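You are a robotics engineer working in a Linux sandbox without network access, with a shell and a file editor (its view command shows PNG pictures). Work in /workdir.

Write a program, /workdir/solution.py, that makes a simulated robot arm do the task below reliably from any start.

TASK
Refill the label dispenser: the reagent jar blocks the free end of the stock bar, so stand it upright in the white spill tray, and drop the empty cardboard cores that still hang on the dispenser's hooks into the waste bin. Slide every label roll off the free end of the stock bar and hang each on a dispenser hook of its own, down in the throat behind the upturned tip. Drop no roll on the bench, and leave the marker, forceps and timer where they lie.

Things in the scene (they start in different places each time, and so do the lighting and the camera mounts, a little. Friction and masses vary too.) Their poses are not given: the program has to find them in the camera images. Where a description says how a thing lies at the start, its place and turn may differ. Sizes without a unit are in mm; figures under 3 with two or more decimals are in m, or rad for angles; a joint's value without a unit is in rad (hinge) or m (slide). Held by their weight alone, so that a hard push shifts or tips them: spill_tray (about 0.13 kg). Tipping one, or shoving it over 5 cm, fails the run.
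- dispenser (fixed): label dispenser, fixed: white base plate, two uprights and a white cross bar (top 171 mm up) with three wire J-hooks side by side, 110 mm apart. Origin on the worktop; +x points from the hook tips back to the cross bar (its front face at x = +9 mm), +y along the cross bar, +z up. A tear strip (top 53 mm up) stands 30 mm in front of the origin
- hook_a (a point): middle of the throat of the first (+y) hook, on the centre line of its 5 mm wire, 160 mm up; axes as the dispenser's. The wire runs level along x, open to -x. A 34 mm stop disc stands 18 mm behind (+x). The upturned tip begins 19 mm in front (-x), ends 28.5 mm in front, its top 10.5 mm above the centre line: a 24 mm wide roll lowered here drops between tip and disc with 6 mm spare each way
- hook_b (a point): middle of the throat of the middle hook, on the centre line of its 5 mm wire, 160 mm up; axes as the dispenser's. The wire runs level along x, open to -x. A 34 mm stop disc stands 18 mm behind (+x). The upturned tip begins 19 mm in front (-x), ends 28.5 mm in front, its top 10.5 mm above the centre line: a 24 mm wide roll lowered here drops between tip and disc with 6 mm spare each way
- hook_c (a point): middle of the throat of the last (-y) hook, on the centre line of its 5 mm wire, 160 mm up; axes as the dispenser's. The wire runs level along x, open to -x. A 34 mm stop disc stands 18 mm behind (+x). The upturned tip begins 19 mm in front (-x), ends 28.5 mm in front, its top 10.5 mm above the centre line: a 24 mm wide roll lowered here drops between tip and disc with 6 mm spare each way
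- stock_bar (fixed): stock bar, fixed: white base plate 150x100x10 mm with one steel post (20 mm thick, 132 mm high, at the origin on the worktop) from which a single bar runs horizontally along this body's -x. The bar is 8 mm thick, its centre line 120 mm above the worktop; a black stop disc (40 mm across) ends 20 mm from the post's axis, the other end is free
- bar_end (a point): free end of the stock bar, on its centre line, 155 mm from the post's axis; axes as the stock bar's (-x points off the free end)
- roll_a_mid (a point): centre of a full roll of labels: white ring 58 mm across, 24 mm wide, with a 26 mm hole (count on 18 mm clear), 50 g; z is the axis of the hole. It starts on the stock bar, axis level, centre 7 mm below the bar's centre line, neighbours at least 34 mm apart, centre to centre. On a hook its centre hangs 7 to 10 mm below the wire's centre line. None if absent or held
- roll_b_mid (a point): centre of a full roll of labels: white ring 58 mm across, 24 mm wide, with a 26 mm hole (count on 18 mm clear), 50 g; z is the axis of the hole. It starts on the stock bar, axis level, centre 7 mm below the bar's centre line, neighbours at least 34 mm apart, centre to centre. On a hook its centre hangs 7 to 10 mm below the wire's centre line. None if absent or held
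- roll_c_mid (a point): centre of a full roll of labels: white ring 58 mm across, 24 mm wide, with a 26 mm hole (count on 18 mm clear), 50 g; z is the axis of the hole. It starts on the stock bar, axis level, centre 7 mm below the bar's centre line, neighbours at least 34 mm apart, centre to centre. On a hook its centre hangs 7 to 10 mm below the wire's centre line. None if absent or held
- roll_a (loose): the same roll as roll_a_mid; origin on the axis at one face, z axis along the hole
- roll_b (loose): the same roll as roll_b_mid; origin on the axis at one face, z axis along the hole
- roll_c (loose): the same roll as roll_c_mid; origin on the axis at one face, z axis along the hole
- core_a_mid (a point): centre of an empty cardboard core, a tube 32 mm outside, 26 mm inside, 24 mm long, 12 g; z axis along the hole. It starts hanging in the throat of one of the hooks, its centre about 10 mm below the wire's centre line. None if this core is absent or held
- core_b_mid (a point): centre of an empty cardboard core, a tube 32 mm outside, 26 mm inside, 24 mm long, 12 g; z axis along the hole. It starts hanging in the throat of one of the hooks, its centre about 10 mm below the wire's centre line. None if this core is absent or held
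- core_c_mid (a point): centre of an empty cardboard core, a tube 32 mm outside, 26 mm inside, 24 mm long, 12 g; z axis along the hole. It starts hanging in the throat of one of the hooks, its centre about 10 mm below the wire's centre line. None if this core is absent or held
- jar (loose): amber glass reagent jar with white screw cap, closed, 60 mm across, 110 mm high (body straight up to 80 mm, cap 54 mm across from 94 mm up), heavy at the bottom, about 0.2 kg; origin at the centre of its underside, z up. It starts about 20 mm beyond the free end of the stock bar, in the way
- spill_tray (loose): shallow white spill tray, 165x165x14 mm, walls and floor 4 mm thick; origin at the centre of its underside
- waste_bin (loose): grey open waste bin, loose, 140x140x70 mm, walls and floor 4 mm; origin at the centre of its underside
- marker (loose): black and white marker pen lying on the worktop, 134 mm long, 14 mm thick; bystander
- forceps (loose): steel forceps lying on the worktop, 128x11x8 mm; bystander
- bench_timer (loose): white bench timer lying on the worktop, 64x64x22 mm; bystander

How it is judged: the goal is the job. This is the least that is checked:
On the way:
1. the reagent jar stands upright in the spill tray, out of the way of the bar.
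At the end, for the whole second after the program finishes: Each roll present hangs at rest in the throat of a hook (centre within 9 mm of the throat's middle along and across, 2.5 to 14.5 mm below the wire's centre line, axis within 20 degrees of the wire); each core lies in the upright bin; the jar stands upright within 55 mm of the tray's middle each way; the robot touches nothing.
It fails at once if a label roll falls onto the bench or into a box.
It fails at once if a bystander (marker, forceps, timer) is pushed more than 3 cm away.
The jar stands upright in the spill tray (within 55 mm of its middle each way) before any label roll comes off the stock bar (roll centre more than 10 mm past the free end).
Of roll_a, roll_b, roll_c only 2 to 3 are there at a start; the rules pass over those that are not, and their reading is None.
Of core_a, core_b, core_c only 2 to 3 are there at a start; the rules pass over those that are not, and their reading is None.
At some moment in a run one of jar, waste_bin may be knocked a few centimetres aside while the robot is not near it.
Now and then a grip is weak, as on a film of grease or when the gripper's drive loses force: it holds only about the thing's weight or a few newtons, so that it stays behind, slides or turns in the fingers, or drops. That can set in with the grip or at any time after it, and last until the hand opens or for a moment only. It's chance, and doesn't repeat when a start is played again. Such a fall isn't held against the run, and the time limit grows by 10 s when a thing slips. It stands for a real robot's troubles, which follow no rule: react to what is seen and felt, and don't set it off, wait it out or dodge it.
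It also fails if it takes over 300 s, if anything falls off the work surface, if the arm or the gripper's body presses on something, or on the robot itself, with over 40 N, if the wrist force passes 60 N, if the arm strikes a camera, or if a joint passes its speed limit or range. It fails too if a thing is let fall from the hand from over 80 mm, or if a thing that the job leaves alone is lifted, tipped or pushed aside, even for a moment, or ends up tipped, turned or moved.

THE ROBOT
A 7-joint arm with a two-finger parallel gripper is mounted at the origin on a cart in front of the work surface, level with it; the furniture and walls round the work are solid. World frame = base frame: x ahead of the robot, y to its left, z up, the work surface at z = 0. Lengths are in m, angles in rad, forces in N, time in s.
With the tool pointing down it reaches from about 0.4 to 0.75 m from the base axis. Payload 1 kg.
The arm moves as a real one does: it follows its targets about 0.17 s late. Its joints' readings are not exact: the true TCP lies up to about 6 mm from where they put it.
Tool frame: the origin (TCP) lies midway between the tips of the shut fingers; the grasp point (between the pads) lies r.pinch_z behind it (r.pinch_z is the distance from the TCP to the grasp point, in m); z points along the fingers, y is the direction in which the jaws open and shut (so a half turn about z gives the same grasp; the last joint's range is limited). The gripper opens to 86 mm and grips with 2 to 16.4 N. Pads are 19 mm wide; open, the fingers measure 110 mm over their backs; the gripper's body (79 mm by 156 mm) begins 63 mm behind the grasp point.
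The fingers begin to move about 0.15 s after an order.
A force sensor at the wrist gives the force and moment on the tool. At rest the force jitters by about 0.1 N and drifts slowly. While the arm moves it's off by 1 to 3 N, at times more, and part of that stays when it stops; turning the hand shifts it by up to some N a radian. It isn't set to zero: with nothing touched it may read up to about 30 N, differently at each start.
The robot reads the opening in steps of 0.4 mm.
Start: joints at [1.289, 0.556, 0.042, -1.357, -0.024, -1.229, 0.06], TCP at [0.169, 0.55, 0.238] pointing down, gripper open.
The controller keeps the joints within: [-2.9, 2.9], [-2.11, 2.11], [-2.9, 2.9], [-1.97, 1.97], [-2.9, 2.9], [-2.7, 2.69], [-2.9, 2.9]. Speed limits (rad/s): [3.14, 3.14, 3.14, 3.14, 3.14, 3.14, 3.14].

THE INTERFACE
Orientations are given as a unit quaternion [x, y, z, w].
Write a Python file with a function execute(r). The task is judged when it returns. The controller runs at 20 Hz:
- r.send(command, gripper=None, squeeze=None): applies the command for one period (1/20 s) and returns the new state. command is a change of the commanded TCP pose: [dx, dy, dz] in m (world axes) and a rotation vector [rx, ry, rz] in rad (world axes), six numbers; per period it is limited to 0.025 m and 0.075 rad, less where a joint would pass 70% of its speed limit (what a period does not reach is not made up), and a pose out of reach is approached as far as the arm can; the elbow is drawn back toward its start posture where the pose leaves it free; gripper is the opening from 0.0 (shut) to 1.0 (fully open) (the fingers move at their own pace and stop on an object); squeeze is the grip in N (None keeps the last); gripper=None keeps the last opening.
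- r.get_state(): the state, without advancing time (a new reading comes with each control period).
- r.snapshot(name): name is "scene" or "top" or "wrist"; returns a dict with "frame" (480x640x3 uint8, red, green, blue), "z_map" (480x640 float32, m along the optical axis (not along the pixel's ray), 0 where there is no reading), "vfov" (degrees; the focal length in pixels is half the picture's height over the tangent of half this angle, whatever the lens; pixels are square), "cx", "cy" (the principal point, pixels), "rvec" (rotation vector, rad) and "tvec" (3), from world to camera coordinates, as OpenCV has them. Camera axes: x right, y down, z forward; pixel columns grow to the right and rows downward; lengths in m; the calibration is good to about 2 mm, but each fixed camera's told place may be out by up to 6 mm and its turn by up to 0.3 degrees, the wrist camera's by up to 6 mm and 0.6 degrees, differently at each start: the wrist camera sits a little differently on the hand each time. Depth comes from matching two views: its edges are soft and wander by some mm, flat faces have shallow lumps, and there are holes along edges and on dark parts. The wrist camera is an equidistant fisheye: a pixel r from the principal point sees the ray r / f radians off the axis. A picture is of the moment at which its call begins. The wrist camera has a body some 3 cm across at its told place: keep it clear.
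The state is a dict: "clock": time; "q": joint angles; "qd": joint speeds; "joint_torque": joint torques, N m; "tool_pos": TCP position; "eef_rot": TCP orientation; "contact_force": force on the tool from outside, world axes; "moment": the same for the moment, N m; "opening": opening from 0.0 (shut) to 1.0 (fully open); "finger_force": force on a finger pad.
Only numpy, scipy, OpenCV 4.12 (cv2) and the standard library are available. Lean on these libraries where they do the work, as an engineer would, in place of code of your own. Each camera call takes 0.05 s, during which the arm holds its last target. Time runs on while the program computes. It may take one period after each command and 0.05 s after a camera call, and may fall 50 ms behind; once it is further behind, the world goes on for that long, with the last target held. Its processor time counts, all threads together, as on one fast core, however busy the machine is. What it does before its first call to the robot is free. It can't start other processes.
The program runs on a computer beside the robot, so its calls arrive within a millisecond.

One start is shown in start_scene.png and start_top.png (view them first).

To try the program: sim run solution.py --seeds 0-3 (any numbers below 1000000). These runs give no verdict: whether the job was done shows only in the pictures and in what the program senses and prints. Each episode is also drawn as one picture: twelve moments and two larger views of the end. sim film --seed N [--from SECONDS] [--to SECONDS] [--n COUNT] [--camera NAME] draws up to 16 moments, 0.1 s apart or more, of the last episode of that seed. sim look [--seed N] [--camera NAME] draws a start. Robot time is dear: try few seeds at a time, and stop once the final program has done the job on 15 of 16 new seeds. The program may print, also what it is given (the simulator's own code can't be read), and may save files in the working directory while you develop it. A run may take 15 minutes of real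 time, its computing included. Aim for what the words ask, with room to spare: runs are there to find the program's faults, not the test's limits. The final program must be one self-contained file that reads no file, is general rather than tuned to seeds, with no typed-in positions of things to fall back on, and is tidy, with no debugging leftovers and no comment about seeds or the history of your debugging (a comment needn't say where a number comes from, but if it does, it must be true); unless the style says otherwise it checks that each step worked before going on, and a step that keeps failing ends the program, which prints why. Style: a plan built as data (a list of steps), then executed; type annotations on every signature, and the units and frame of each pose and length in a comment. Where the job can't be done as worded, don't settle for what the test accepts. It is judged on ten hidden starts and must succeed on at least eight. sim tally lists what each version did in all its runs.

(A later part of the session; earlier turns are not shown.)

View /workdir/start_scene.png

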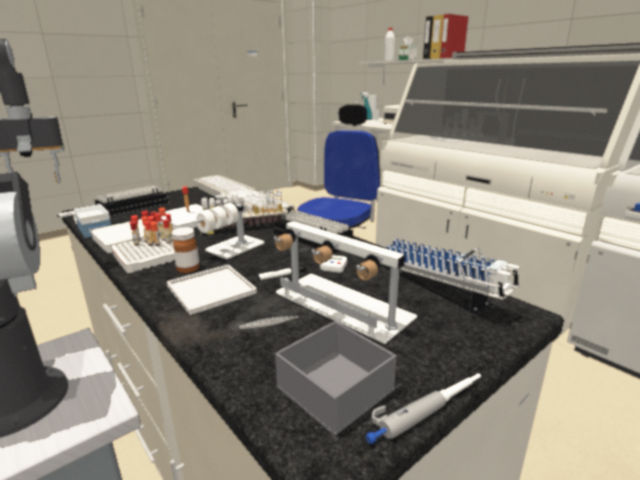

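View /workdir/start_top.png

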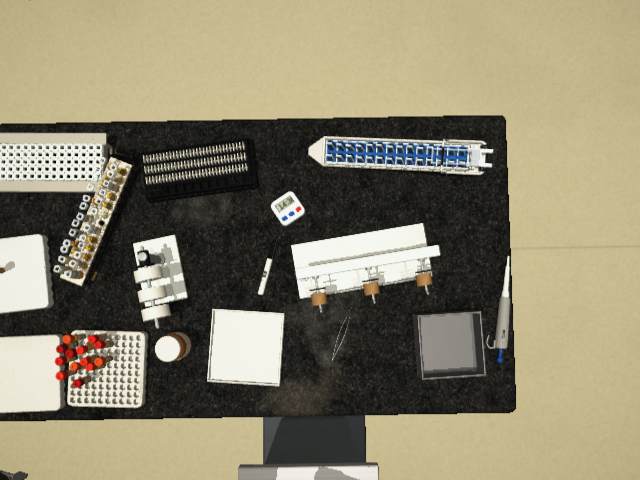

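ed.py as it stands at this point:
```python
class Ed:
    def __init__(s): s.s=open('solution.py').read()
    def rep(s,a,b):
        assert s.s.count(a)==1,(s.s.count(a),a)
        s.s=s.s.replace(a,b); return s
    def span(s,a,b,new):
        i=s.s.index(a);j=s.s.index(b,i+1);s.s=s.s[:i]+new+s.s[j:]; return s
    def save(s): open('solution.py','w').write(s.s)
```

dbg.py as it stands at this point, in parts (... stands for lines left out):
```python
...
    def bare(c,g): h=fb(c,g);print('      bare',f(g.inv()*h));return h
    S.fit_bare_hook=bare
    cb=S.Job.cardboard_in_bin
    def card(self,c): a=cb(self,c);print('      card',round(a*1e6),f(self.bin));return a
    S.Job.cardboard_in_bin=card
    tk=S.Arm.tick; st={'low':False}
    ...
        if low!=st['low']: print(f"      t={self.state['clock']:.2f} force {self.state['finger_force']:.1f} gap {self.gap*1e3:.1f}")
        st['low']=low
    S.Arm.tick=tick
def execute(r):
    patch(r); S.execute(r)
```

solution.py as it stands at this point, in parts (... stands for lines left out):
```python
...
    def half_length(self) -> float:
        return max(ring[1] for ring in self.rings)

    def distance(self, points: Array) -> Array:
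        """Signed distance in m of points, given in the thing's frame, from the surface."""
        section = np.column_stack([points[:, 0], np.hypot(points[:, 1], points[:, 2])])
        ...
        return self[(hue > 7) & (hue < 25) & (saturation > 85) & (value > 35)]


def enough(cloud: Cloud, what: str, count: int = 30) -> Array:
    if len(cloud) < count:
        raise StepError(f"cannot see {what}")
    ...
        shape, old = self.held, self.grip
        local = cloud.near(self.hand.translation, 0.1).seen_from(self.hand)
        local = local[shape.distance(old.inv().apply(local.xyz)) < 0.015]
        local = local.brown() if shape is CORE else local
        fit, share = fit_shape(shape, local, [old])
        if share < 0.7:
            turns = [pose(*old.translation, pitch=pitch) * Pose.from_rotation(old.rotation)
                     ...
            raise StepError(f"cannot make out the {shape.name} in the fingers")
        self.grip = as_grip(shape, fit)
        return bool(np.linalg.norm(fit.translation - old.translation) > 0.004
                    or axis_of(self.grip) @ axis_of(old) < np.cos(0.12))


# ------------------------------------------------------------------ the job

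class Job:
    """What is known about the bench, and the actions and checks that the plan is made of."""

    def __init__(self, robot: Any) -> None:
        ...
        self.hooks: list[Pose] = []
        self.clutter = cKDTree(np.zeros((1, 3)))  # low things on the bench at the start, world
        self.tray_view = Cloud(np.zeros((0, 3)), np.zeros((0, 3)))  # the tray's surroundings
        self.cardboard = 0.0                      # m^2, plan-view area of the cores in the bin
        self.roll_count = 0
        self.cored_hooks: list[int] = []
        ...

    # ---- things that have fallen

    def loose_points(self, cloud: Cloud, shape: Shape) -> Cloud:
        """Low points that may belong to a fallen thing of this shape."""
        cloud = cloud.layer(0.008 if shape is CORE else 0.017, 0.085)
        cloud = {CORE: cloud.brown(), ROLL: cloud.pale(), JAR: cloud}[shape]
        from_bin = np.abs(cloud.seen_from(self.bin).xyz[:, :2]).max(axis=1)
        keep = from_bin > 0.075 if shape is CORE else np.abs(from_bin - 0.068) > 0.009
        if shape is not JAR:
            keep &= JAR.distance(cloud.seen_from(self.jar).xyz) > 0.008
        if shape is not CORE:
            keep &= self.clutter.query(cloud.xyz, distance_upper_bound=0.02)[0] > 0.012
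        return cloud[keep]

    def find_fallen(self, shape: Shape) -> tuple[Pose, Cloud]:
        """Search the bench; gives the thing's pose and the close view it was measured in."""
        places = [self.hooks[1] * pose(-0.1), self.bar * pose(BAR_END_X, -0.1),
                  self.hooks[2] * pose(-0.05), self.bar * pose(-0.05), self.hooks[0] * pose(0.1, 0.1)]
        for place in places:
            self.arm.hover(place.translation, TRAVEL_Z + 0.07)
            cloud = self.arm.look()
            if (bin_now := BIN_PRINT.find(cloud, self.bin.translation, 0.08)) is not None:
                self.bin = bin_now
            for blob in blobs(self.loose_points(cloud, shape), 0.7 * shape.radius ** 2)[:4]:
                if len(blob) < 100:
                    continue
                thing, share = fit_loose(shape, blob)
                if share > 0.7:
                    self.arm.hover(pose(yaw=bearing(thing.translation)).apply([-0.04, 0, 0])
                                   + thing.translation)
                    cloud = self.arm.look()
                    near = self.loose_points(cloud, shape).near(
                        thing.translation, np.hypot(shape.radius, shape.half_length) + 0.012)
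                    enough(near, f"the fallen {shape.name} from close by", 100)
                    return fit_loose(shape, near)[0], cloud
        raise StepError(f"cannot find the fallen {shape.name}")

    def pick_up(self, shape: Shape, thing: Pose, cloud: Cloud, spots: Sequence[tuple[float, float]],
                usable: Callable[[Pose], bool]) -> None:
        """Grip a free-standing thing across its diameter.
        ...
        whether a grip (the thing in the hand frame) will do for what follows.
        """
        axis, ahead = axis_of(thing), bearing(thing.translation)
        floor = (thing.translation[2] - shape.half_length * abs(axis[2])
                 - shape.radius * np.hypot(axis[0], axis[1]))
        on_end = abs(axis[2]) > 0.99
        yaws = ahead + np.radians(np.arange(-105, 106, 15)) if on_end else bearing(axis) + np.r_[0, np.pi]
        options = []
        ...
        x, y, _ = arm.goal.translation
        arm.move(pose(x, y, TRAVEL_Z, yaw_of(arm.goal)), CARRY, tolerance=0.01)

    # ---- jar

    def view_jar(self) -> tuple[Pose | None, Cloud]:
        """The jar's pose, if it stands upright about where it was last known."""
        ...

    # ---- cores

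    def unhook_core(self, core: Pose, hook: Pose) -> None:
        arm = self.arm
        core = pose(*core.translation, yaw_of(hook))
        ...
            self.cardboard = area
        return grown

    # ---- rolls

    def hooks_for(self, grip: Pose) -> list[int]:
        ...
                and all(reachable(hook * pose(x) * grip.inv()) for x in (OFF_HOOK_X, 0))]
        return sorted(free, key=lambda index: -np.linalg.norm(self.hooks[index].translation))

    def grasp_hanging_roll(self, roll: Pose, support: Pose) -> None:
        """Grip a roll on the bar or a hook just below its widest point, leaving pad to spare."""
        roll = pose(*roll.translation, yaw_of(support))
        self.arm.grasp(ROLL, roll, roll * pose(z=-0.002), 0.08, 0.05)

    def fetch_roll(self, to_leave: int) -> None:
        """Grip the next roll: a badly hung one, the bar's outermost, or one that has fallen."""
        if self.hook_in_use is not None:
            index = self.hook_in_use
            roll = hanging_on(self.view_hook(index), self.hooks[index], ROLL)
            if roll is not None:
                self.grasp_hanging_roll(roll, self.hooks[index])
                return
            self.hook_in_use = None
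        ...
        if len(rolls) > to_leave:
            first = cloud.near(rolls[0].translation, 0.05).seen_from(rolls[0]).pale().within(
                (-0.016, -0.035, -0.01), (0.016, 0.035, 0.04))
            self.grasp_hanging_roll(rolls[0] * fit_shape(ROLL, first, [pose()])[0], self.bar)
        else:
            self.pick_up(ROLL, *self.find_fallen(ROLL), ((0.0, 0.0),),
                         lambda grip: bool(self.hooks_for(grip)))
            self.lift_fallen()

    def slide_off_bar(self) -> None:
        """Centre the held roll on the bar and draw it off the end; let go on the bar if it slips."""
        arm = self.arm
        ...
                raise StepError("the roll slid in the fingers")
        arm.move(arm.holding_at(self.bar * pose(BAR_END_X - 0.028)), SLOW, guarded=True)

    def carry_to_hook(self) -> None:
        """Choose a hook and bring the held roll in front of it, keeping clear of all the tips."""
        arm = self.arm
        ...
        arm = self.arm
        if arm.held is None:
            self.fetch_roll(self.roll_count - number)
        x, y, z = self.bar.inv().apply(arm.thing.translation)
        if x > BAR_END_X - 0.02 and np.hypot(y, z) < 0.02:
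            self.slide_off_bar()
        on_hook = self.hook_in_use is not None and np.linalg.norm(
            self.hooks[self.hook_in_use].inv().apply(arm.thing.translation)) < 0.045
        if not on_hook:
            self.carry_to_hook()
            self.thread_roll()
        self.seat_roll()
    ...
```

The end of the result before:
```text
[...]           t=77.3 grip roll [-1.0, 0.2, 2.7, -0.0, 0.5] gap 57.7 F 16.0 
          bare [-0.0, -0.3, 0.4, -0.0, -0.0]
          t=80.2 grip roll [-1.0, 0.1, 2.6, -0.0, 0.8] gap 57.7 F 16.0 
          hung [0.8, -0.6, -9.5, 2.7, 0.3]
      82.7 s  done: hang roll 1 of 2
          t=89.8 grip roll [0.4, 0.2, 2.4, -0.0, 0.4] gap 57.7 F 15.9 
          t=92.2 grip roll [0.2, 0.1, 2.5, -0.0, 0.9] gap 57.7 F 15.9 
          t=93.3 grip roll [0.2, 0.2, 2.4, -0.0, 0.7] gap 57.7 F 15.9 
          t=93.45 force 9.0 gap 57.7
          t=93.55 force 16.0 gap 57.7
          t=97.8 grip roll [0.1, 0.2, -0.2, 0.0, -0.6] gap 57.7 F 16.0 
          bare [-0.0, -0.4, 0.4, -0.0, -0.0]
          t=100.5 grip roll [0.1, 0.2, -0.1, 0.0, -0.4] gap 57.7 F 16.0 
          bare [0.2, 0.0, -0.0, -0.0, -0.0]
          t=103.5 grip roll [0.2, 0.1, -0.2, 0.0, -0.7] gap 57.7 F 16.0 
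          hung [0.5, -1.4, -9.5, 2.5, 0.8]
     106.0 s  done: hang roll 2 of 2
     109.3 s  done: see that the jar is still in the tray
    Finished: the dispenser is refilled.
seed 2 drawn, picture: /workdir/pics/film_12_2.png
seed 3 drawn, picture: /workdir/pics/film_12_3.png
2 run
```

View /workdir/pics/film_12_3.png

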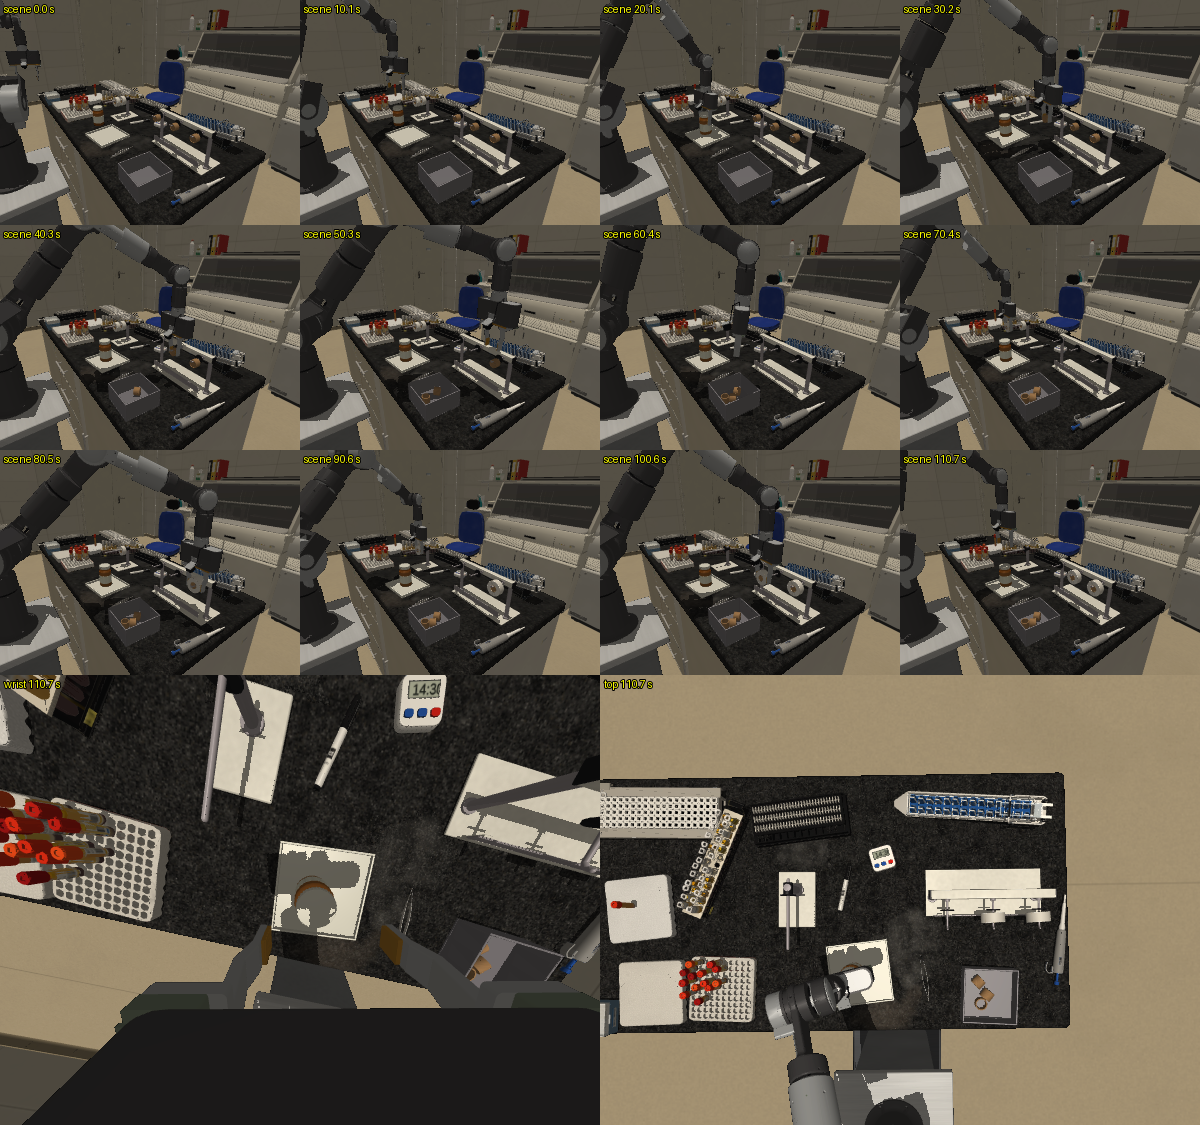

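```bash
cd /workdir; sim run dbg.py --seeds 4-9 > out.txt; grep -v "bare\|card" out.txt
```

```text
seed 4: ran (104.96 s, 2.81 s of it while the program computed)
  peaks (forces smoothed over 0.04 s; joint_speed as a share of its limit): {'wrist_N': 4.63, 'joint_speed': 0.29}
  printed:
       0.0 s  done: survey the bench
       4.2 s  done: count the rolls
       6.5 s  done: count the cores
       8.3 s  done: measure the tray
          t=15.8 grip jar [0.3, -0.0, -46.8, -0.0, -90.3] gap 53.8 F 16.0 
          t=17.1 grip jar [0.3, 0.3, -46.9, -0.0, -90.5] gap 53.8 F 16.0 
      21.7 s  done: stand the jar in the tray
          t=26.9 grip core [0.8, -0.4, 1.9, 0.0, -0.4] gap 31.0 F 16.0 
      33.9 s  done: bin the core from hook b
          t=38.5 grip core [0.6, 0.0, 0.0, 0.0, -0.0] gap 30.7 F 16.0 
      45.3 s  done: bin the core from hook c
      48.9 s  done: see that the jar is still in the tray
          t=53.7 grip roll [-0.7, -0.1, 2.5, -0.0, 0.8] gap 57.7 F 16.0 
          t=55.3 grip roll [-0.6, -0.2, 2.5, -0.0, 0.6] gap 57.7 F 16.0 
          t=56.5 grip roll [-0.7, -0.0, 2.6, -0.0, 0.9] gap 57.7 F 16.0 
          t=59.9 grip roll [-0.7, 0.0, 2.6, -0.0, 0.7] gap 57.7 F 16.0 
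          t=62.8 grip roll [-0.5, -0.1, 2.6, -0.0, 0.5] gap 57.7 F 16.0 
          hung [0.1, -0.6, -9.6, 2.4, 0.3]
      65.5 s  done: hang roll 1 of 2
          t=71.2 grip roll [4.4, 0.2, 2.3, -0.0, 0.1] gap 57.7 F 16.0 SLIP
      72.6 s  trouble in 'hang roll 2 of 2': the roll slid in the fingers
          t=79.1 grip roll [4.7, 0.4, 2.3, -0.0, 1.5] gap 57.7 F 16.0 SLIP
      80.3 s  trouble in 'hang roll 2 of 2': the roll slid in the fingers
          t=86.02 force 5.9 gap 57.7
          t=86.32 force 16.1 gap 57.7
          t=86.8 grip roll [3.7, 0.2, 0.7, -0.0, 1.4] gap 57.7 F 16.0 
          t=89.2 grip roll [0.7, -0.0, 0.9, -0.0, 0.6] gap 57.7 F 16.0 
          t=90.3 grip roll [0.7, 0.0, 1.0, -0.0, 0.7] gap 57.7 F 16.0 
          t=95.1 grip roll [0.7, -0.0, 1.1, -0.0, 0.7] gap 57.7 F 16.0 
          t=98.0 grip roll [0.8, 0.1, 1.0, -0.0, 0.7] gap 57.7 F 16.0 
          hung [0.3, -1.1, -9.5, 2.0, 1.0]
     100.5 s  done: hang roll 2 of 2
     103.6 s  done: see that the jar is still in the tray
    Finished: the dispenser is refilled.
seed 5: ran (7.83 s, 0.43 s of it while the program computed)
  peaks (forces smoothed over 0.04 s; joint_speed as a share of its limit): {'wrist_N': 0.93, 'joint_speed': 0.15}
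  printed:
       0.0 s  done: survey the bench
       3.8 s  trouble in 'count the rolls': cannot see the stock bar's post
       4.7 s  trouble in 'count the rolls': cannot see the stock bar's post
       5.6 s  trouble in 'count the rolls': cannot see the stock bar's post
       6.5 s  trouble in 'count the rolls': cannot see the stock bar's post
    Stopped: 'count the rolls' failed 4 times, for the reasons above.
seed 6: ran (131.62 s, 6.52 s of it while the program computed)
  peaks (forces smoothed over 0.04 s; joint_speed as a share of its limit): {'wrist_N': 3.96, 'joint_speed': 0.28}
  printed:
       0.0 s  done: survey the bench
       4.4 s  done: count the rolls
       7.1 s  done: count the cores
       8.7 s  done: measure the tray
          t=16.69 force 7.1 gap 54.1
      16.9 s  trouble in 'stand the jar in the tray': the jar slipped in the fingers
          t=16.99 force 0.0 gap 20.2
          t=31.5 grip jar [3.8, -0.2, -11.0, -0.0, -105.6] gap 60.3 F 16.0 
          t=35.6 grip jar [3.8, -0.1, -10.9, -0.0, -105.5] gap 60.3 F 16.0 
      41.1 s  done: stand the jar in the tray
          t=46.0 grip core [0.4, 0.3, 0.4, 0.0, -0.4] gap 30.7 F 16.0 
          t=47.48 force 9.0 gap 31.0
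          t=47.62 force 16.0 gap 30.7
      53.4 s  done: bin the core from hook a
          t=59.3 grip core [-2.3, 0.2, 0.7, -0.0, 0.2] gap 30.7 F 16.0 
      66.6 s  done: bin the core from hook b
          t=72.4 grip core [-0.4, 0.3, 0.7, 0.0, -0.6] gap 31.0 F 16.0 
      80.4 s  trouble in 'bin the core from hook c': the check afterwards failed
      90.6 s  trouble in 'bin the core from hook c': cannot see the fallen core from close by
     110.5 s  trouble in 'bin the core from hook c': cannot see the fallen core from close by
     130.3 s  trouble in 'bin the core from hook c': cannot see the fallen core from close by
    Stopped: 'bin the core from hook c' failed 4 times, for the reasons above.
seed 7: ran (64.81 s, 1.66 s of it while the program computed)
  peaks (forces smoothed over 0.04 s; joint_speed as a share of its limit): {'wrist_N': 3.98, 'joint_speed': 0.21}
  printed:
       0.0 s  done: survey the bench
       3.2 s  done: count the rolls
       5.3 s  done: count the cores
       6.5 s  done: measure the tray
          t=12.2 grip jar [1.9, -0.1, -13.0, -0.0, -90.3] gap 59.9 F 16.0 
          t=13.6 grip jar [1.9, 0.0, -12.9, -0.0, -90.2] gap 59.9 F 16.0 
      18.3 s  done: stand the jar in the tray
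          t=22.9 grip core [-1.4, 0.1, 0.8, -0.0, 0.1] gap 30.7 F 16.0 
      30.5 s  done: bin the core from hook a
          t=35.6 grip core [1.5, 1.1, -0.3, 0.0, -0.6] gap 31.0 F 15.9 
      42.8 s  trouble in 'bin the core from hook b': the check afterwards failed
      48.3 s  trouble in 'bin the core from hook b': cannot see the fallen core from close by
      56.0 s  trouble in 'bin the core from hook b': cannot see the fallen core from close by
      63.5 s  trouble in 'bin the core from hook b': cannot see the fallen core from close by
    Stopped: 'bin the core from hook b' failed 4 times, for the reasons above.
seed 8: ran (82.33 s, 5.22 s of it while the program computed)
  peaks (forces smoothed over 0.04 s; joint_speed as a share of its limit): {'wrist_N': 7.46, 'joint_speed': 0.3}
  printed:
       0.0 s  done: survey the bench
       4.3 s  done: count the rolls
       6.8 s  done: count the cores
       8.5 s  done: measure the tray
          t=17.4 grip jar [1.3, 0.1, -11.6, -0.0, -95.8] gap 59.9 F 16.0 
          t=19.2 grip jar [1.3, -0.0, -11.6, -0.0, -95.7] gap 59.9 F 16.0 
      23.5 s  done: stand the jar in the tray
          t=28.4 grip core [0.5, 0.1, 1.3, 0.0, -0.0] gap 30.7 F 16.0 
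      35.6 s  done: bin the core from hook a
          t=40.4 grip core [-2.7, 0.0, -0.1, 0.0, -0.0] gap 30.7 F 16.0 
      47.3 s  trouble in 'bin the core from hook c': the check afterwards failed
      56.1 s  trouble in 'bin the core from hook c': cannot see the fallen core from close by
      68.6 s  trouble in 'bin the core from hook c': cannot see the fallen core from close by
      81.0 s  trouble in 'bin the core from hook c': cannot see the fallen core from close by
    Stopped: 'bin the core from hook c' failed 4 times, for the reasons above.
seed 9: ran (115.67 s, 2.77 s of it while the program computed)
  peaks (forces smoothed over 0.04 s; joint_speed as a share of its limit): {'wrist_N': 4.52, 'joint_speed': 0.27}
  printed:
       0.0 s  done: survey the bench
       4.1 s  done: count the rolls
       7.0 s  done: count the cores
       8.9 s  done: measure the tray
          t=18.0 grip jar [-2.4, -0.0, -12.3, 0.0, -85.8] gap 59.9 F 16.0 
          t=21.9 grip jar [-2.3, -0.1, -12.3, 0.0, -86.0] gap 59.9 F 16.0 
      27.8 s  done: stand the jar in the tray
          t=31.95 force 3.8 gap 31.0
          t=32.20 force 16.0 gap 30.7
          t=32.6 grip core [-1.6, 0.0, -7.3, 0.0, -2.0] gap 30.7 F 16.0 SLIP
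      33.2 s  trouble in 'bin the core from hook a': the core slid in the fingers
          t=41.3 grip core [-0.6, 0.5, -0.3, 0.0, -1.1] gap 30.7 F 16.0 
      48.8 s  done: bin the core from hook a
          t=55.8 grip core [-0.6, 0.3, 0.9, 0.0, -0.4] gap 30.7 F 16.0 
      64.0 s  done: bin the core from hook b
          t=69.81 force 2.8 gap 31.0
          t=70.46 force 16.0 gap 30.7
          t=70.5 grip core [-5.2, -0.1, -14.8, 0.0, -3.2] gap 30.7 F 16.0 SLIP
      71.1 s  trouble in 'bin the core from hook c': the core slid in the fingers
          t=82.0 grip core [-0.9, 0.3, 0.4, 0.0, -1.2] gap 30.7 F 16.0 
      90.3 s  trouble in 'bin the core from hook c': the check afterwards failed
     101.3 s  trouble in 'bin the core from hook c': cannot see the fallen core from close by
     114.3 s  trouble in 'bin the core from hook c': cannot see the fallen core from close by
    Stopped: 'bin the core from hook c' failed 4 times, for the reasons above.
seed 4 drawn, picture: /workdir/pics/film_18_4.png
seed 5 drawn, picture: /workdir/pics/film_18_5.png
seed 6 drawn, picture: /workdir/pics/film_18_6.png
seed 7 drawn, picture: /workdir/pics/film_18_7.png
seed 8 drawn, picture: /workdir/pics/film_18_8.png
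seed 9 drawn, picture: /workdir/pics/film_18_9.png
6 run
```

```bash
cd /workdir; grep "card\|^seed" out.txt
```

View /workdir/pics/film_18_7.png

View /workdir/pics/film_18_6.png

```text
seed 4: ran (104.96 s, 2.81 s of it while the program computed)
          card 0 [396.0, -288.0, 0.0, 2.6, -0.0]
          card 819 [395.5, -288.5, 0.0, 2.6, -0.0]
          card 819 [398.0, -286.0, 0.0, 2.6, -0.0]
          card 1629 [397.5, -286.5, 0.0, 2.6, -0.0]
seed 5: ran (7.83 s, 0.43 s of it while the program computed)
seed 6: ran (131.62 s, 6.52 s of it while the program computed)
          card 0 [429.0, 12.0, 0.0, -2.6, 0.0]
          card 900 [428.5, 11.5, 0.0, -2.6, 0.0]
          card 882 [431.0, 11.0, 0.0, -2.6, 0.0]
          card 1692 [430.5, 10.5, 0.0, -2.6, 0.0]
          card 1629 [430.0, 10.0, 0.0, -2.6, 0.0]
          card 1062 [429.5, 9.5, 0.0, -2.6, 0.0]
          card 1062 [429.0, 12.0, 0.0, -2.6, 0.0]
          card 1152 [431.5, 11.5, 0.0, -2.6, 0.0]
          card 1071 [429.5, 9.5, 0.0, -2.6, 0.0]
seed 7: ran (64.81 s, 1.66 s of it while the program computed)
          card 0 [405.0, -327.0, 0.0, 5.3, -0.0]
          card 747 [404.5, -327.5, 0.0, 7.9, -0.0]
          card 783 [404.0, -328.0, 0.0, 7.9, -0.0]
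          card 819 [406.5, -328.5, 0.0, 7.9, -0.0]
          card 774 [406.0, -326.0, 0.0, 7.9, -0.0]
          card 864 [404.0, -328.0, 0.0, 7.9, -0.0]
          card 837 [405.0, -327.0, 0.0, 7.9, -0.0]
seed 8: ran (82.33 s, 5.22 s of it while the program computed)
          card 0 [444.0, -180.0, 0.0, 2.6, -0.0]
          card 810 [443.5, -180.5, 0.0, 2.6, -0.0]
          card 783 [443.0, -181.0, 0.0, 2.6, -0.0]
          card 918 [442.5, -181.5, 0.0, 2.6, -0.0]
          card 936 [442.0, -182.0, 0.0, 2.6, -0.0]
          card 945 [441.5, -179.5, 0.0, 2.6, -0.0]
          card 936 [441.0, -180.0, 0.0, 2.6, -0.0]
seed 9: ran (115.67 s, 2.77 s of it while the program computed)
          card 0 [483.0, 84.0, 0.0, 2.6, -0.0]
          card 0 [443.5, 119.5, 0.0, 2.6, -0.0]
          card 855 [443.0, 119.0, 0.0, 2.6, -0.0]
          card 873 [442.5, 118.5, 0.0, 2.6, -0.0]
          card 1611 [445.0, 118.0, 0.0, 2.6, -0.0]
          card 1611 [444.5, 117.5, 0.0, 2.6, -0.0]
          card 1647 [444.0, 120.0, 0.0, 2.6, -0.0]
          card 1188 [443.5, 119.5, 0.0, 2.6, -0.0]
          card 1170 [443.0, 119.0, 0.0, 2.6, -0.0]
          card 1107 [445.5, 118.5, 0.0, 2.6, -0.0]
seed 4 drawn, picture: /workdir/pics/film_18_4.png
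seed 5 drawn, picture: /workdir/pics/film_18_5.png
seed 6 drawn, picture: /workdir/pics/film_18_6.png
seed 7 drawn, picture: /workdir/pics/film_18_7.png
seed 8 drawn, picture: /workdir/pics/film_18_8.png
seed 9 drawn, picture: /workdir/pics/film_18_9.png
```

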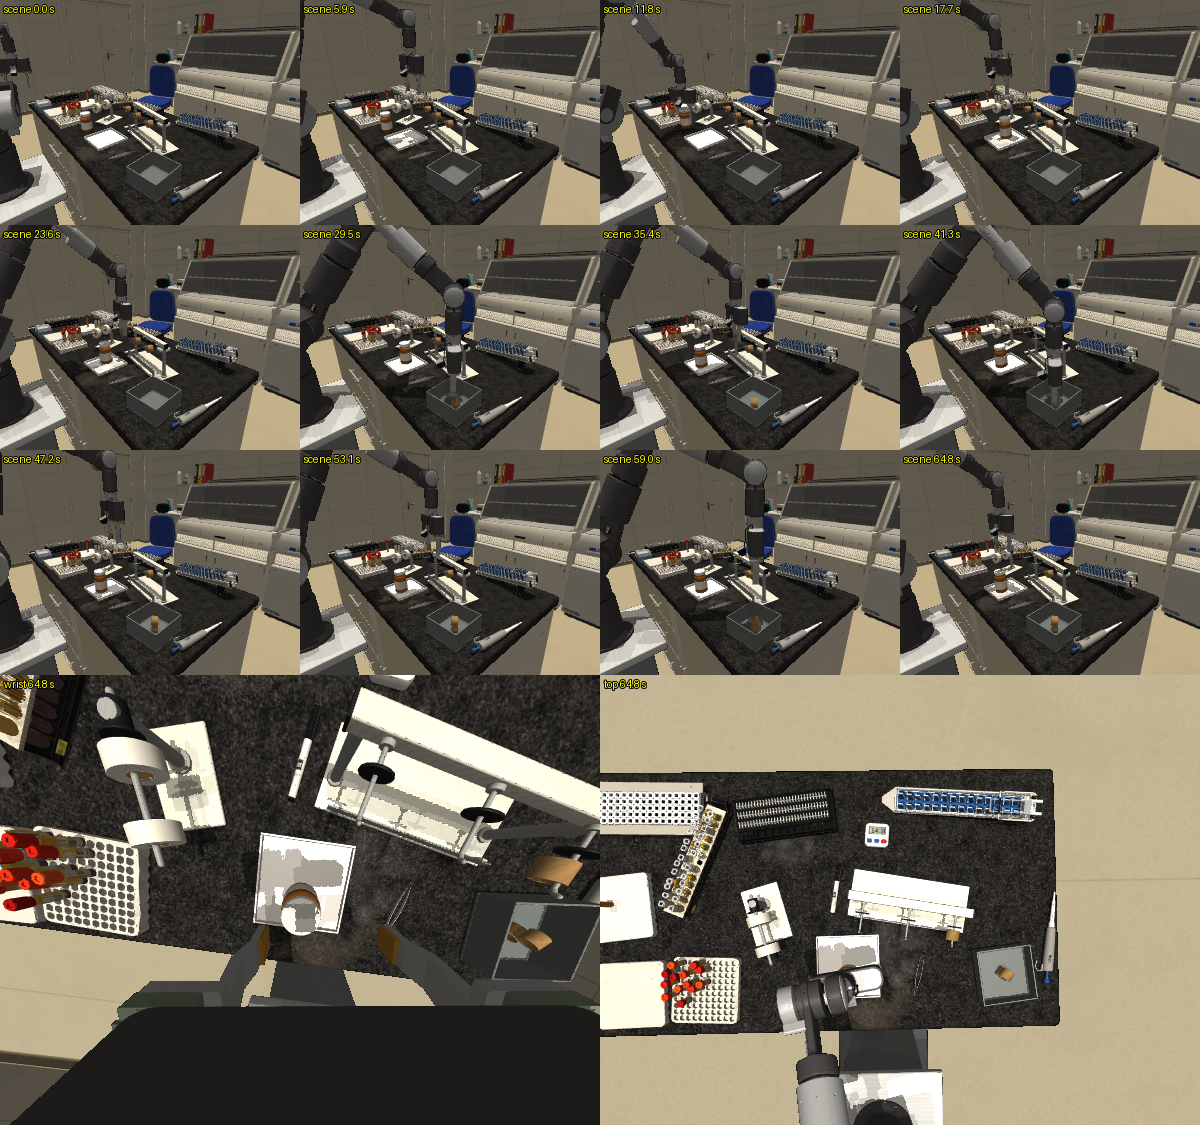

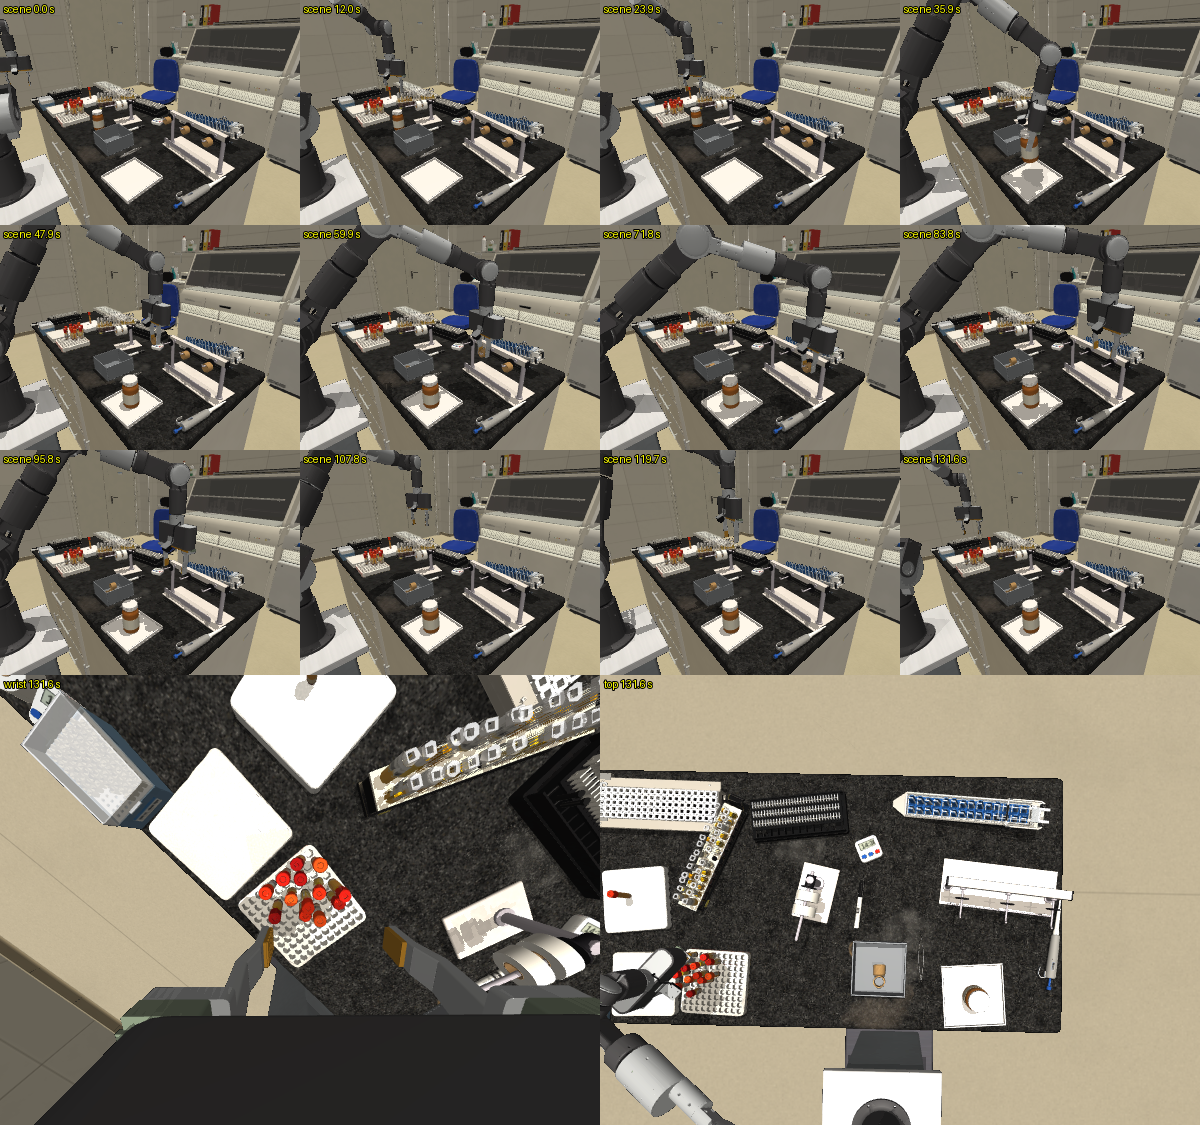

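```bash
cd /workdir; python3 - <<'E'
from ed import Ed
e=Ed()
e.span("    def loose_points(","    def pick_up(",'''    def loose_points(self, cloud: Cloud, shape: Shape) -> Cloud:
        """Low points that were not there at the start and may be a fallen thing of this shape."""
        cloud = coloured_like(cloud.layer(0.008 if shape is CORE else 0.017, 0.085), shape)
        from_bin = np.abs(cloud.seen_from(self.bin).xyz[:, :2]).max(axis=1)
        keep = from_bin > 0.075 if shape is CORE else np.abs(from_bin - 0.068) > 0.009
        if shape is not JAR:
            keep &= JAR.distance(cloud.seen_from(self.jar).xyz) > 0.012
        return cloud[keep & (self.clutter.query(cloud.xyz, distance_upper_bound=0.02)[0] > 0.012)]

    def fallen_in(self, cloud: Cloud, shape: Shape) -> Iterator[Pose]:
        for blob in blobs(self.loose_points(cloud, shape), 0.9 * shape.radius ** 2)[:4]:
            if len(blob) > 100:
                thing, share = fit_loose(shape, blob)
                if share > 0.65 and -0.008 < shape.underside(thing) < 0.025:
                    yield thing

    def find_fallen(self, shape: Shape) -> tuple[Pose, Cloud]:
        """Search the bench; gives the thing's pose and the close view it was measured in."""
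        arm = self.arm
        for place in (self.hooks[1] * pose(-0.1), self.bar * pose(BAR_END_X, -0.1),
                      self.hooks[0] * pose(0.1, 0.1), self.hooks[2] * pose(-0.05, -0.03)):
            arm.hover(place.translation, TRAVEL_Z + 0.07)
            cloud = arm.look()
            self.bin = BIN_PRINT.find(cloud, self.bin.translation, 0.08) or self.bin
            for glimpse in self.fallen_in(cloud, shape):
                place = glimpse.translation
                arm.hover(place * (1 - 0.05 / np.linalg.norm(place)))
                cloud = arm.look()
                for thing in self.fallen_in(cloud.near(place, 0.1), shape):
                    return thing, cloud
        raise StepError(f"cannot find the fallen {shape.name}")

''')
e.rep("self.bin = BIN_PRINT.find(cloud, self.bin.translation, 0.08) or self.bin","""if (bin_now := BIN_PRINT.find(cloud, self.bin.translation, 0.08)) is not None:
                self.bin = bin_now""")
e.rep('''    def distance(self, points''','''    def underside(self, thing: Pose) -> float:
        """World height in m of the lowest point of such a thing at a world pose."""
        x, y, z = axis_of(thing)
        return thing.translation[2] - self.half_length * abs(z) - self.radius * np.hypot(x, y)

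    def distance(self, points''')
e.rep('''        floor = (thing.translation[2] - shape.half_length * abs(axis[2])
                 - shape.radius * np.hypot(axis[0], axis[1]))
''','''        floor = shape.underside(thing)
''')
e.rep("def enough(",'''def coloured_like(cloud: Cloud, shape: Shape) -> Cloud:
    return cloud.brown() if shape is CORE else cloud.pale() if shape is ROLL else cloud


def enough(''')
e.rep('''        local = local.brown() if shape is CORE else local
''','''        local = coloured_like(local, shape)
''')
e.span("    def unhook_core(","    # ---- rolls",'''    def fetch_core(self, index: int) -> None:
        """Grip the core on its hook, or on the bench if it has fallen."""
        core = hanging_on(self.view_hook(index), self.hooks[index], CORE)
        if core is not None:
            self.grasp_hanging(CORE, core, self.hooks[index])
        else:
            self.pick_up(CORE, *self.find_fallen(CORE), ((0.0, 0.0),), lambda grip: True)
            self.lift_fallen()

    def bin_core(self, index: int) -> None:
        arm = self.arm
        if arm.held is None:
            self.fetch_core(index)
        hook = self.hooks[index] * pose(z=THREAD_Z)
        if arm.is_round(hook, TIP_X):
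            arm.draw_off(hook, TIP_X, HANG_Z - THREAD_Z)
        cloud = self.view_bin()
        self.cardboard = self.cardboard_in_bin(cloud)
        earlier = cloud.brown().layer(0.008, 0.075).xyz[:, :2]
        gap, ahead, options = 2 * CORE.radius + 0.016, bearing(self.bin.translation), []
        for x, y in product((-0.026, 0, 0.026), repeat=2):
            place = self.bin.apply([x, y, 0.056])
            crowding = 0.03 - np.linalg.norm(earlier - place[:2], axis=1).min(initial=0.03)
            options += [(0.2 * crowding + 0.003 * abs(turn) + 0.01 * abs(pitch),
                         pose(*place, ahead + turn, pitch))
                        for turn, pitch in product(TURNS, (0, 0.1, 0.2, -0.15))]
        around = cloud.layer(0.045, 0.19)
        around = around[np.linalg.norm(around.xyz - arm.hand.translation, axis=1) > 0.035]
        hand = roomiest(options, around.xyz, gap, "lower the core into the bin")
        arm.sweep(hand * pose(z=0.15), speed=CARRY)
        arm.move(hand, CARRY, guarded=True, tolerance=0.005)
        arm.release(gap)
        arm.sweep(hand * pose(z=0.15))

    def cardboard_in_bin(self, cloud: Cloud) -> float:
        """Volume under the cardboard seen in the bin, m^3; it grows even if the cores stack up."""
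        x, y, z = cloud.brown().seen_from(self.bin).within((-0.07, -0.07, 0.008), (0.07, 0.07, 0.11)).xyz.T
        cells = np.round(np.array([x, y]) / CELL).astype(int) + 25
        heights = np.zeros((51, 51))
        np.maximum.at(heights, tuple(cells), z)
        return float(ndimage.grey_closing(heights, 3).sum() * CELL ** 2)

    def core_binned(self) -> bool:
        """Whether there is one more core in the bin than when last seen."""
        volume = self.cardboard_in_bin(self.view_bin())
        grown = volume > self.cardboard + 6e-6
        if grown:
            self.cardboard = volume
        return grown

''')
e.rep("# m^2, plan-view area of the cores in the bin","# m^3, see cardboard_in_bin")
e.span("    def grasp_hanging_roll(","    def fetch_roll(","")
e.rep("    # ---- jar\n",'''    def grasp_hanging(self, shape: Shape, ring: Pose, support: Pose) -> None:
        """Grip a ring on the bar or a hook from above, with its widest part well up the pads."""
        ring = pose(*ring.translation, yaw_of(support))
        self.arm.grasp(shape, ring, ring * pose(z=-0.003), 2 * shape.radius + 0.022, 0.05)

    # ---- jar
''')
e.rep("self.grasp_hanging_roll(roll,","self.grasp_hanging(ROLL, roll,")
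e.rep("self.grasp_hanging_roll(rolls[0] *","self.grasp_hanging(ROLL, rolls[0] *")
e.span("    def slide_off_bar(","    def carry_to_hook(","")
e.rep('''        x, y, z = self.bar.inv().apply(arm.thing.translation)
        if x > BAR_END_X - 0.02 and np.hypot(y, z) < 0.02:
            self.slide_off_bar()
        on_hook = self.hook_in_use is not None and np.linalg.norm(
            self.hooks[self.hook_in_use].inv().apply(arm.thing.translation)) < 0.045
        if not on_hook:
''','''        if arm.is_round(self.bar, BAR_END_X):
            arm.draw_off(self.bar, BAR_END_X, BAR_HANG_Z)
        if self.hook_in_use is None or not arm.is_round(self.hooks[self.hook_in_use], TIP_X):
''')
e.rep('''

# ------------------------------------------------------------------ the job
''','''
    def is_round(self, rod: Pose, end_x: float) -> bool:
        """Whether the held ring is round a rod that runs along a frame's x axis from end_x m on."""
        x, y, z = rod.inv().apply(self.thing.translation)
        return bool(end_x - self.held.half_length - 0.008 < x < 0.02 and np.hypot(y, z) < 0.025)

    def draw_off(self, rod: Pose, end_x: float, hang_z: float) -> None:
        """Centre the held ring on such a rod and draw it off the end.

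        If it slips while well on the rod, it is hung back (hang_z m, rod frame) for a new grip.
        """
        name, start = self.held.name, rod.inv().apply(self.thing.translation)[0]
        for x in [start] + ([end_x + 0.018] if start > end_x + 0.04 else []):
            self.move(self.holding_at(rod * pose(x)), SLOW, guarded=True, tolerance=0.0015)
            slipped = self.measure_grip(self.look())
            x_now = rod.inv().apply(self.thing.translation)[0]
            if slipped and x_now > end_x + 0.012:
                self.set_down(rod * pose(x_now, 0, hang_z))
                self.release(self.gap + 0.022)
                raise StepError(f"the {name} slid in the fingers")
        self.move(self.holding_at(rod * pose(end_x - 0.028)), SLOW, guarded=True)


# ------------------------------------------------------------------ the job
''')
e.rep("> 0.004\n                    or axis_of","> 0.005\n                    or axis_of")
e.save()
s=open('dbg.py').read()
s=s.replace("round(a*1e6)","round(a*1e6,1)")
s=s.replace("def execute(r):",'''    lk=S.Arm.look; last=[]
    def look(self):
        c=lk(self);last[:]=[c];return c
    S.Arm.look=look
    jobs=[];ji=S.Job.__init__
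    def init(self,r): ji(self,r);jobs.append(self)
    S.Job.__init__=init
    n=[0];tag=int(abs(r.get_state()['contact_force']).sum()*100)
    def err(self,m):
        Exception.__init__(self,m)
        if n[0]<3 and last:
            n[0]+=1;j=jobs[0];c=last[0];fn=f'/workdir/data/e{tag}_{n[0]}.pkl';print('      dump',fn)
            pickle.dump(dict(xyz=c.xyz.astype('f4'),hsv=c.hsv,hand=j.arm.hand.as_matrix(),grip=j.arm.grip.as_matrix(),hooks=[h.as_matrix() for h in j.hooks],clutter=j.clutter.data,**{k:getattr(j,k).as_matrix() for k in('jar','tray','bin','bar')}),open(fn,'wb'))
    S.StepError.__init__=err
def execute(r):''')
open('dbg.py','w').write(s)
E
sim run dbg.py --seeds 5,7 > out.txt; grep -v "bare" out.txt
```

```text
seed 5: ran (8.14 s, 0.74 s of it while the program computed)
  peaks (forces smoothed over 0.04 s; joint_speed as a share of its limit): {'wrist_N': 0.94, 'joint_speed': 0.15}
  printed:
       0.0 s  done: survey the bench
          dump /workdir/data/e1974_1.pkl
       4.0 s  trouble in 'count the rolls': cannot see the stock bar's post
          dump /workdir/data/e1974_2.pkl
       4.9 s  trouble in 'count the rolls': cannot see the stock bar's post
          dump /workdir/data/e1974_3.pkl
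       5.8 s  trouble in 'count the rolls': cannot see the stock bar's post
       6.8 s  trouble in 'count the rolls': cannot see the stock bar's post
    Stopped: 'count the rolls' failed 4 times, for the reasons above.
seed 7: ran (97.76 s, 2.56 s of it while the program computed)
  peaks (forces smoothed over 0.04 s; joint_speed as a share of its limit): {'wrist_N': 3.99, 'joint_speed': 0.22}
  printed:
       0.0 s  done: survey the bench
       3.8 s  done: count the rolls
       6.0 s  done: count the cores
       7.5 s  done: measure the tray
          t=13.0 grip jar [1.7, 0.5, -12.9, -0.0, -90.2] gap 59.9 F 16.0 
          t=14.5 grip jar [1.9, 0.1, -13.0, -0.0, -90.5] gap 59.9 F 16.0 
      19.4 s  done: stand the jar in the tray
          t=24.0 grip core [-1.5, -0.1, 3.5, -0.0, 0.0] gap 31.0 F 16.0 
          t=25.81 force 7.9 gap 31.0
          card 0.0 [405.0, -327.0, 0.0, 7.9, -0.0]
          t=29.83 force 5.3 gap 31.0
          card 26.6 [404.5, -327.5, 0.0, 7.9, -0.0]
      31.7 s  done: bin the core from hook a
          t=37.1 grip core [0.9, 0.1, 3.0, 0.0, -0.2] gap 31.0 F 15.9 
          card 26.0 [404.0, -328.0, 0.0, 7.9, -0.0]
          card 50.2 [406.5, -328.5, 0.0, 5.3, -0.0]
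      44.1 s  done: bin the core from hook b
          t=48.9 grip core [1.3, 0.2, 2.7, 0.0, -0.0] gap 31.0 F 15.9 
          card 52.3 [406.0, -326.0, 0.0, 5.3, -0.0]
          card 76.5 [405.5, -326.5, 0.0, 7.9, -0.0]
      57.1 s  done: bin the core from hook c
      60.4 s  done: see that the jar is still in the tray
          t=65.3 grip roll [1.4, -0.0, 3.5, -0.0, 0.9] gap 57.7 F 16.0 
          t=66.9 grip roll [1.4, 0.0, 3.6, -0.0, 1.0] gap 57.7 F 16.0 
          t=69.8 grip roll [1.4, 0.0, 3.5, -0.0, 0.8] gap 57.7 F 16.0 
          t=72.8 grip roll [1.4, -0.0, 3.5, -0.0, 0.9] gap 57.7 F 16.0 
          hung [-0.3, -1.1, -9.3, 2.2, 1.1]
      75.4 s  done: hang roll 1 of 2
          t=80.6 grip roll [-0.3, -0.1, 2.8, -0.0, 1.1] gap 57.7 F 16.0 
          t=82.8 grip roll [-0.3, -0.2, 2.9, -0.0, 0.9] gap 57.7 F 16.0 
          t=84.0 grip roll [-0.2, -0.1, 2.9, -0.0, 1.0] gap 57.7 F 16.0 
          t=88.2 grip roll [-0.3, 0.0, 2.9, -0.0, 0.9] gap 57.7 F 16.0 
          t=91.1 grip roll [-0.3, -0.1, 2.8, -0.0, 0.8] gap 57.7 F 16.0 
          hung [-0.4, -0.9, -9.3, 2.6, 1.1]
      93.7 s  done: hang roll 2 of 2
      96.4 s  done: see that the jar is still in the tray
    Finished: the dispenser is refilled.
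seed 5 drawn, picture: /workdir/pics/film_20_5.png
seed 7 drawn, picture: /workdir/pics/film_20_7.png
2 run
```

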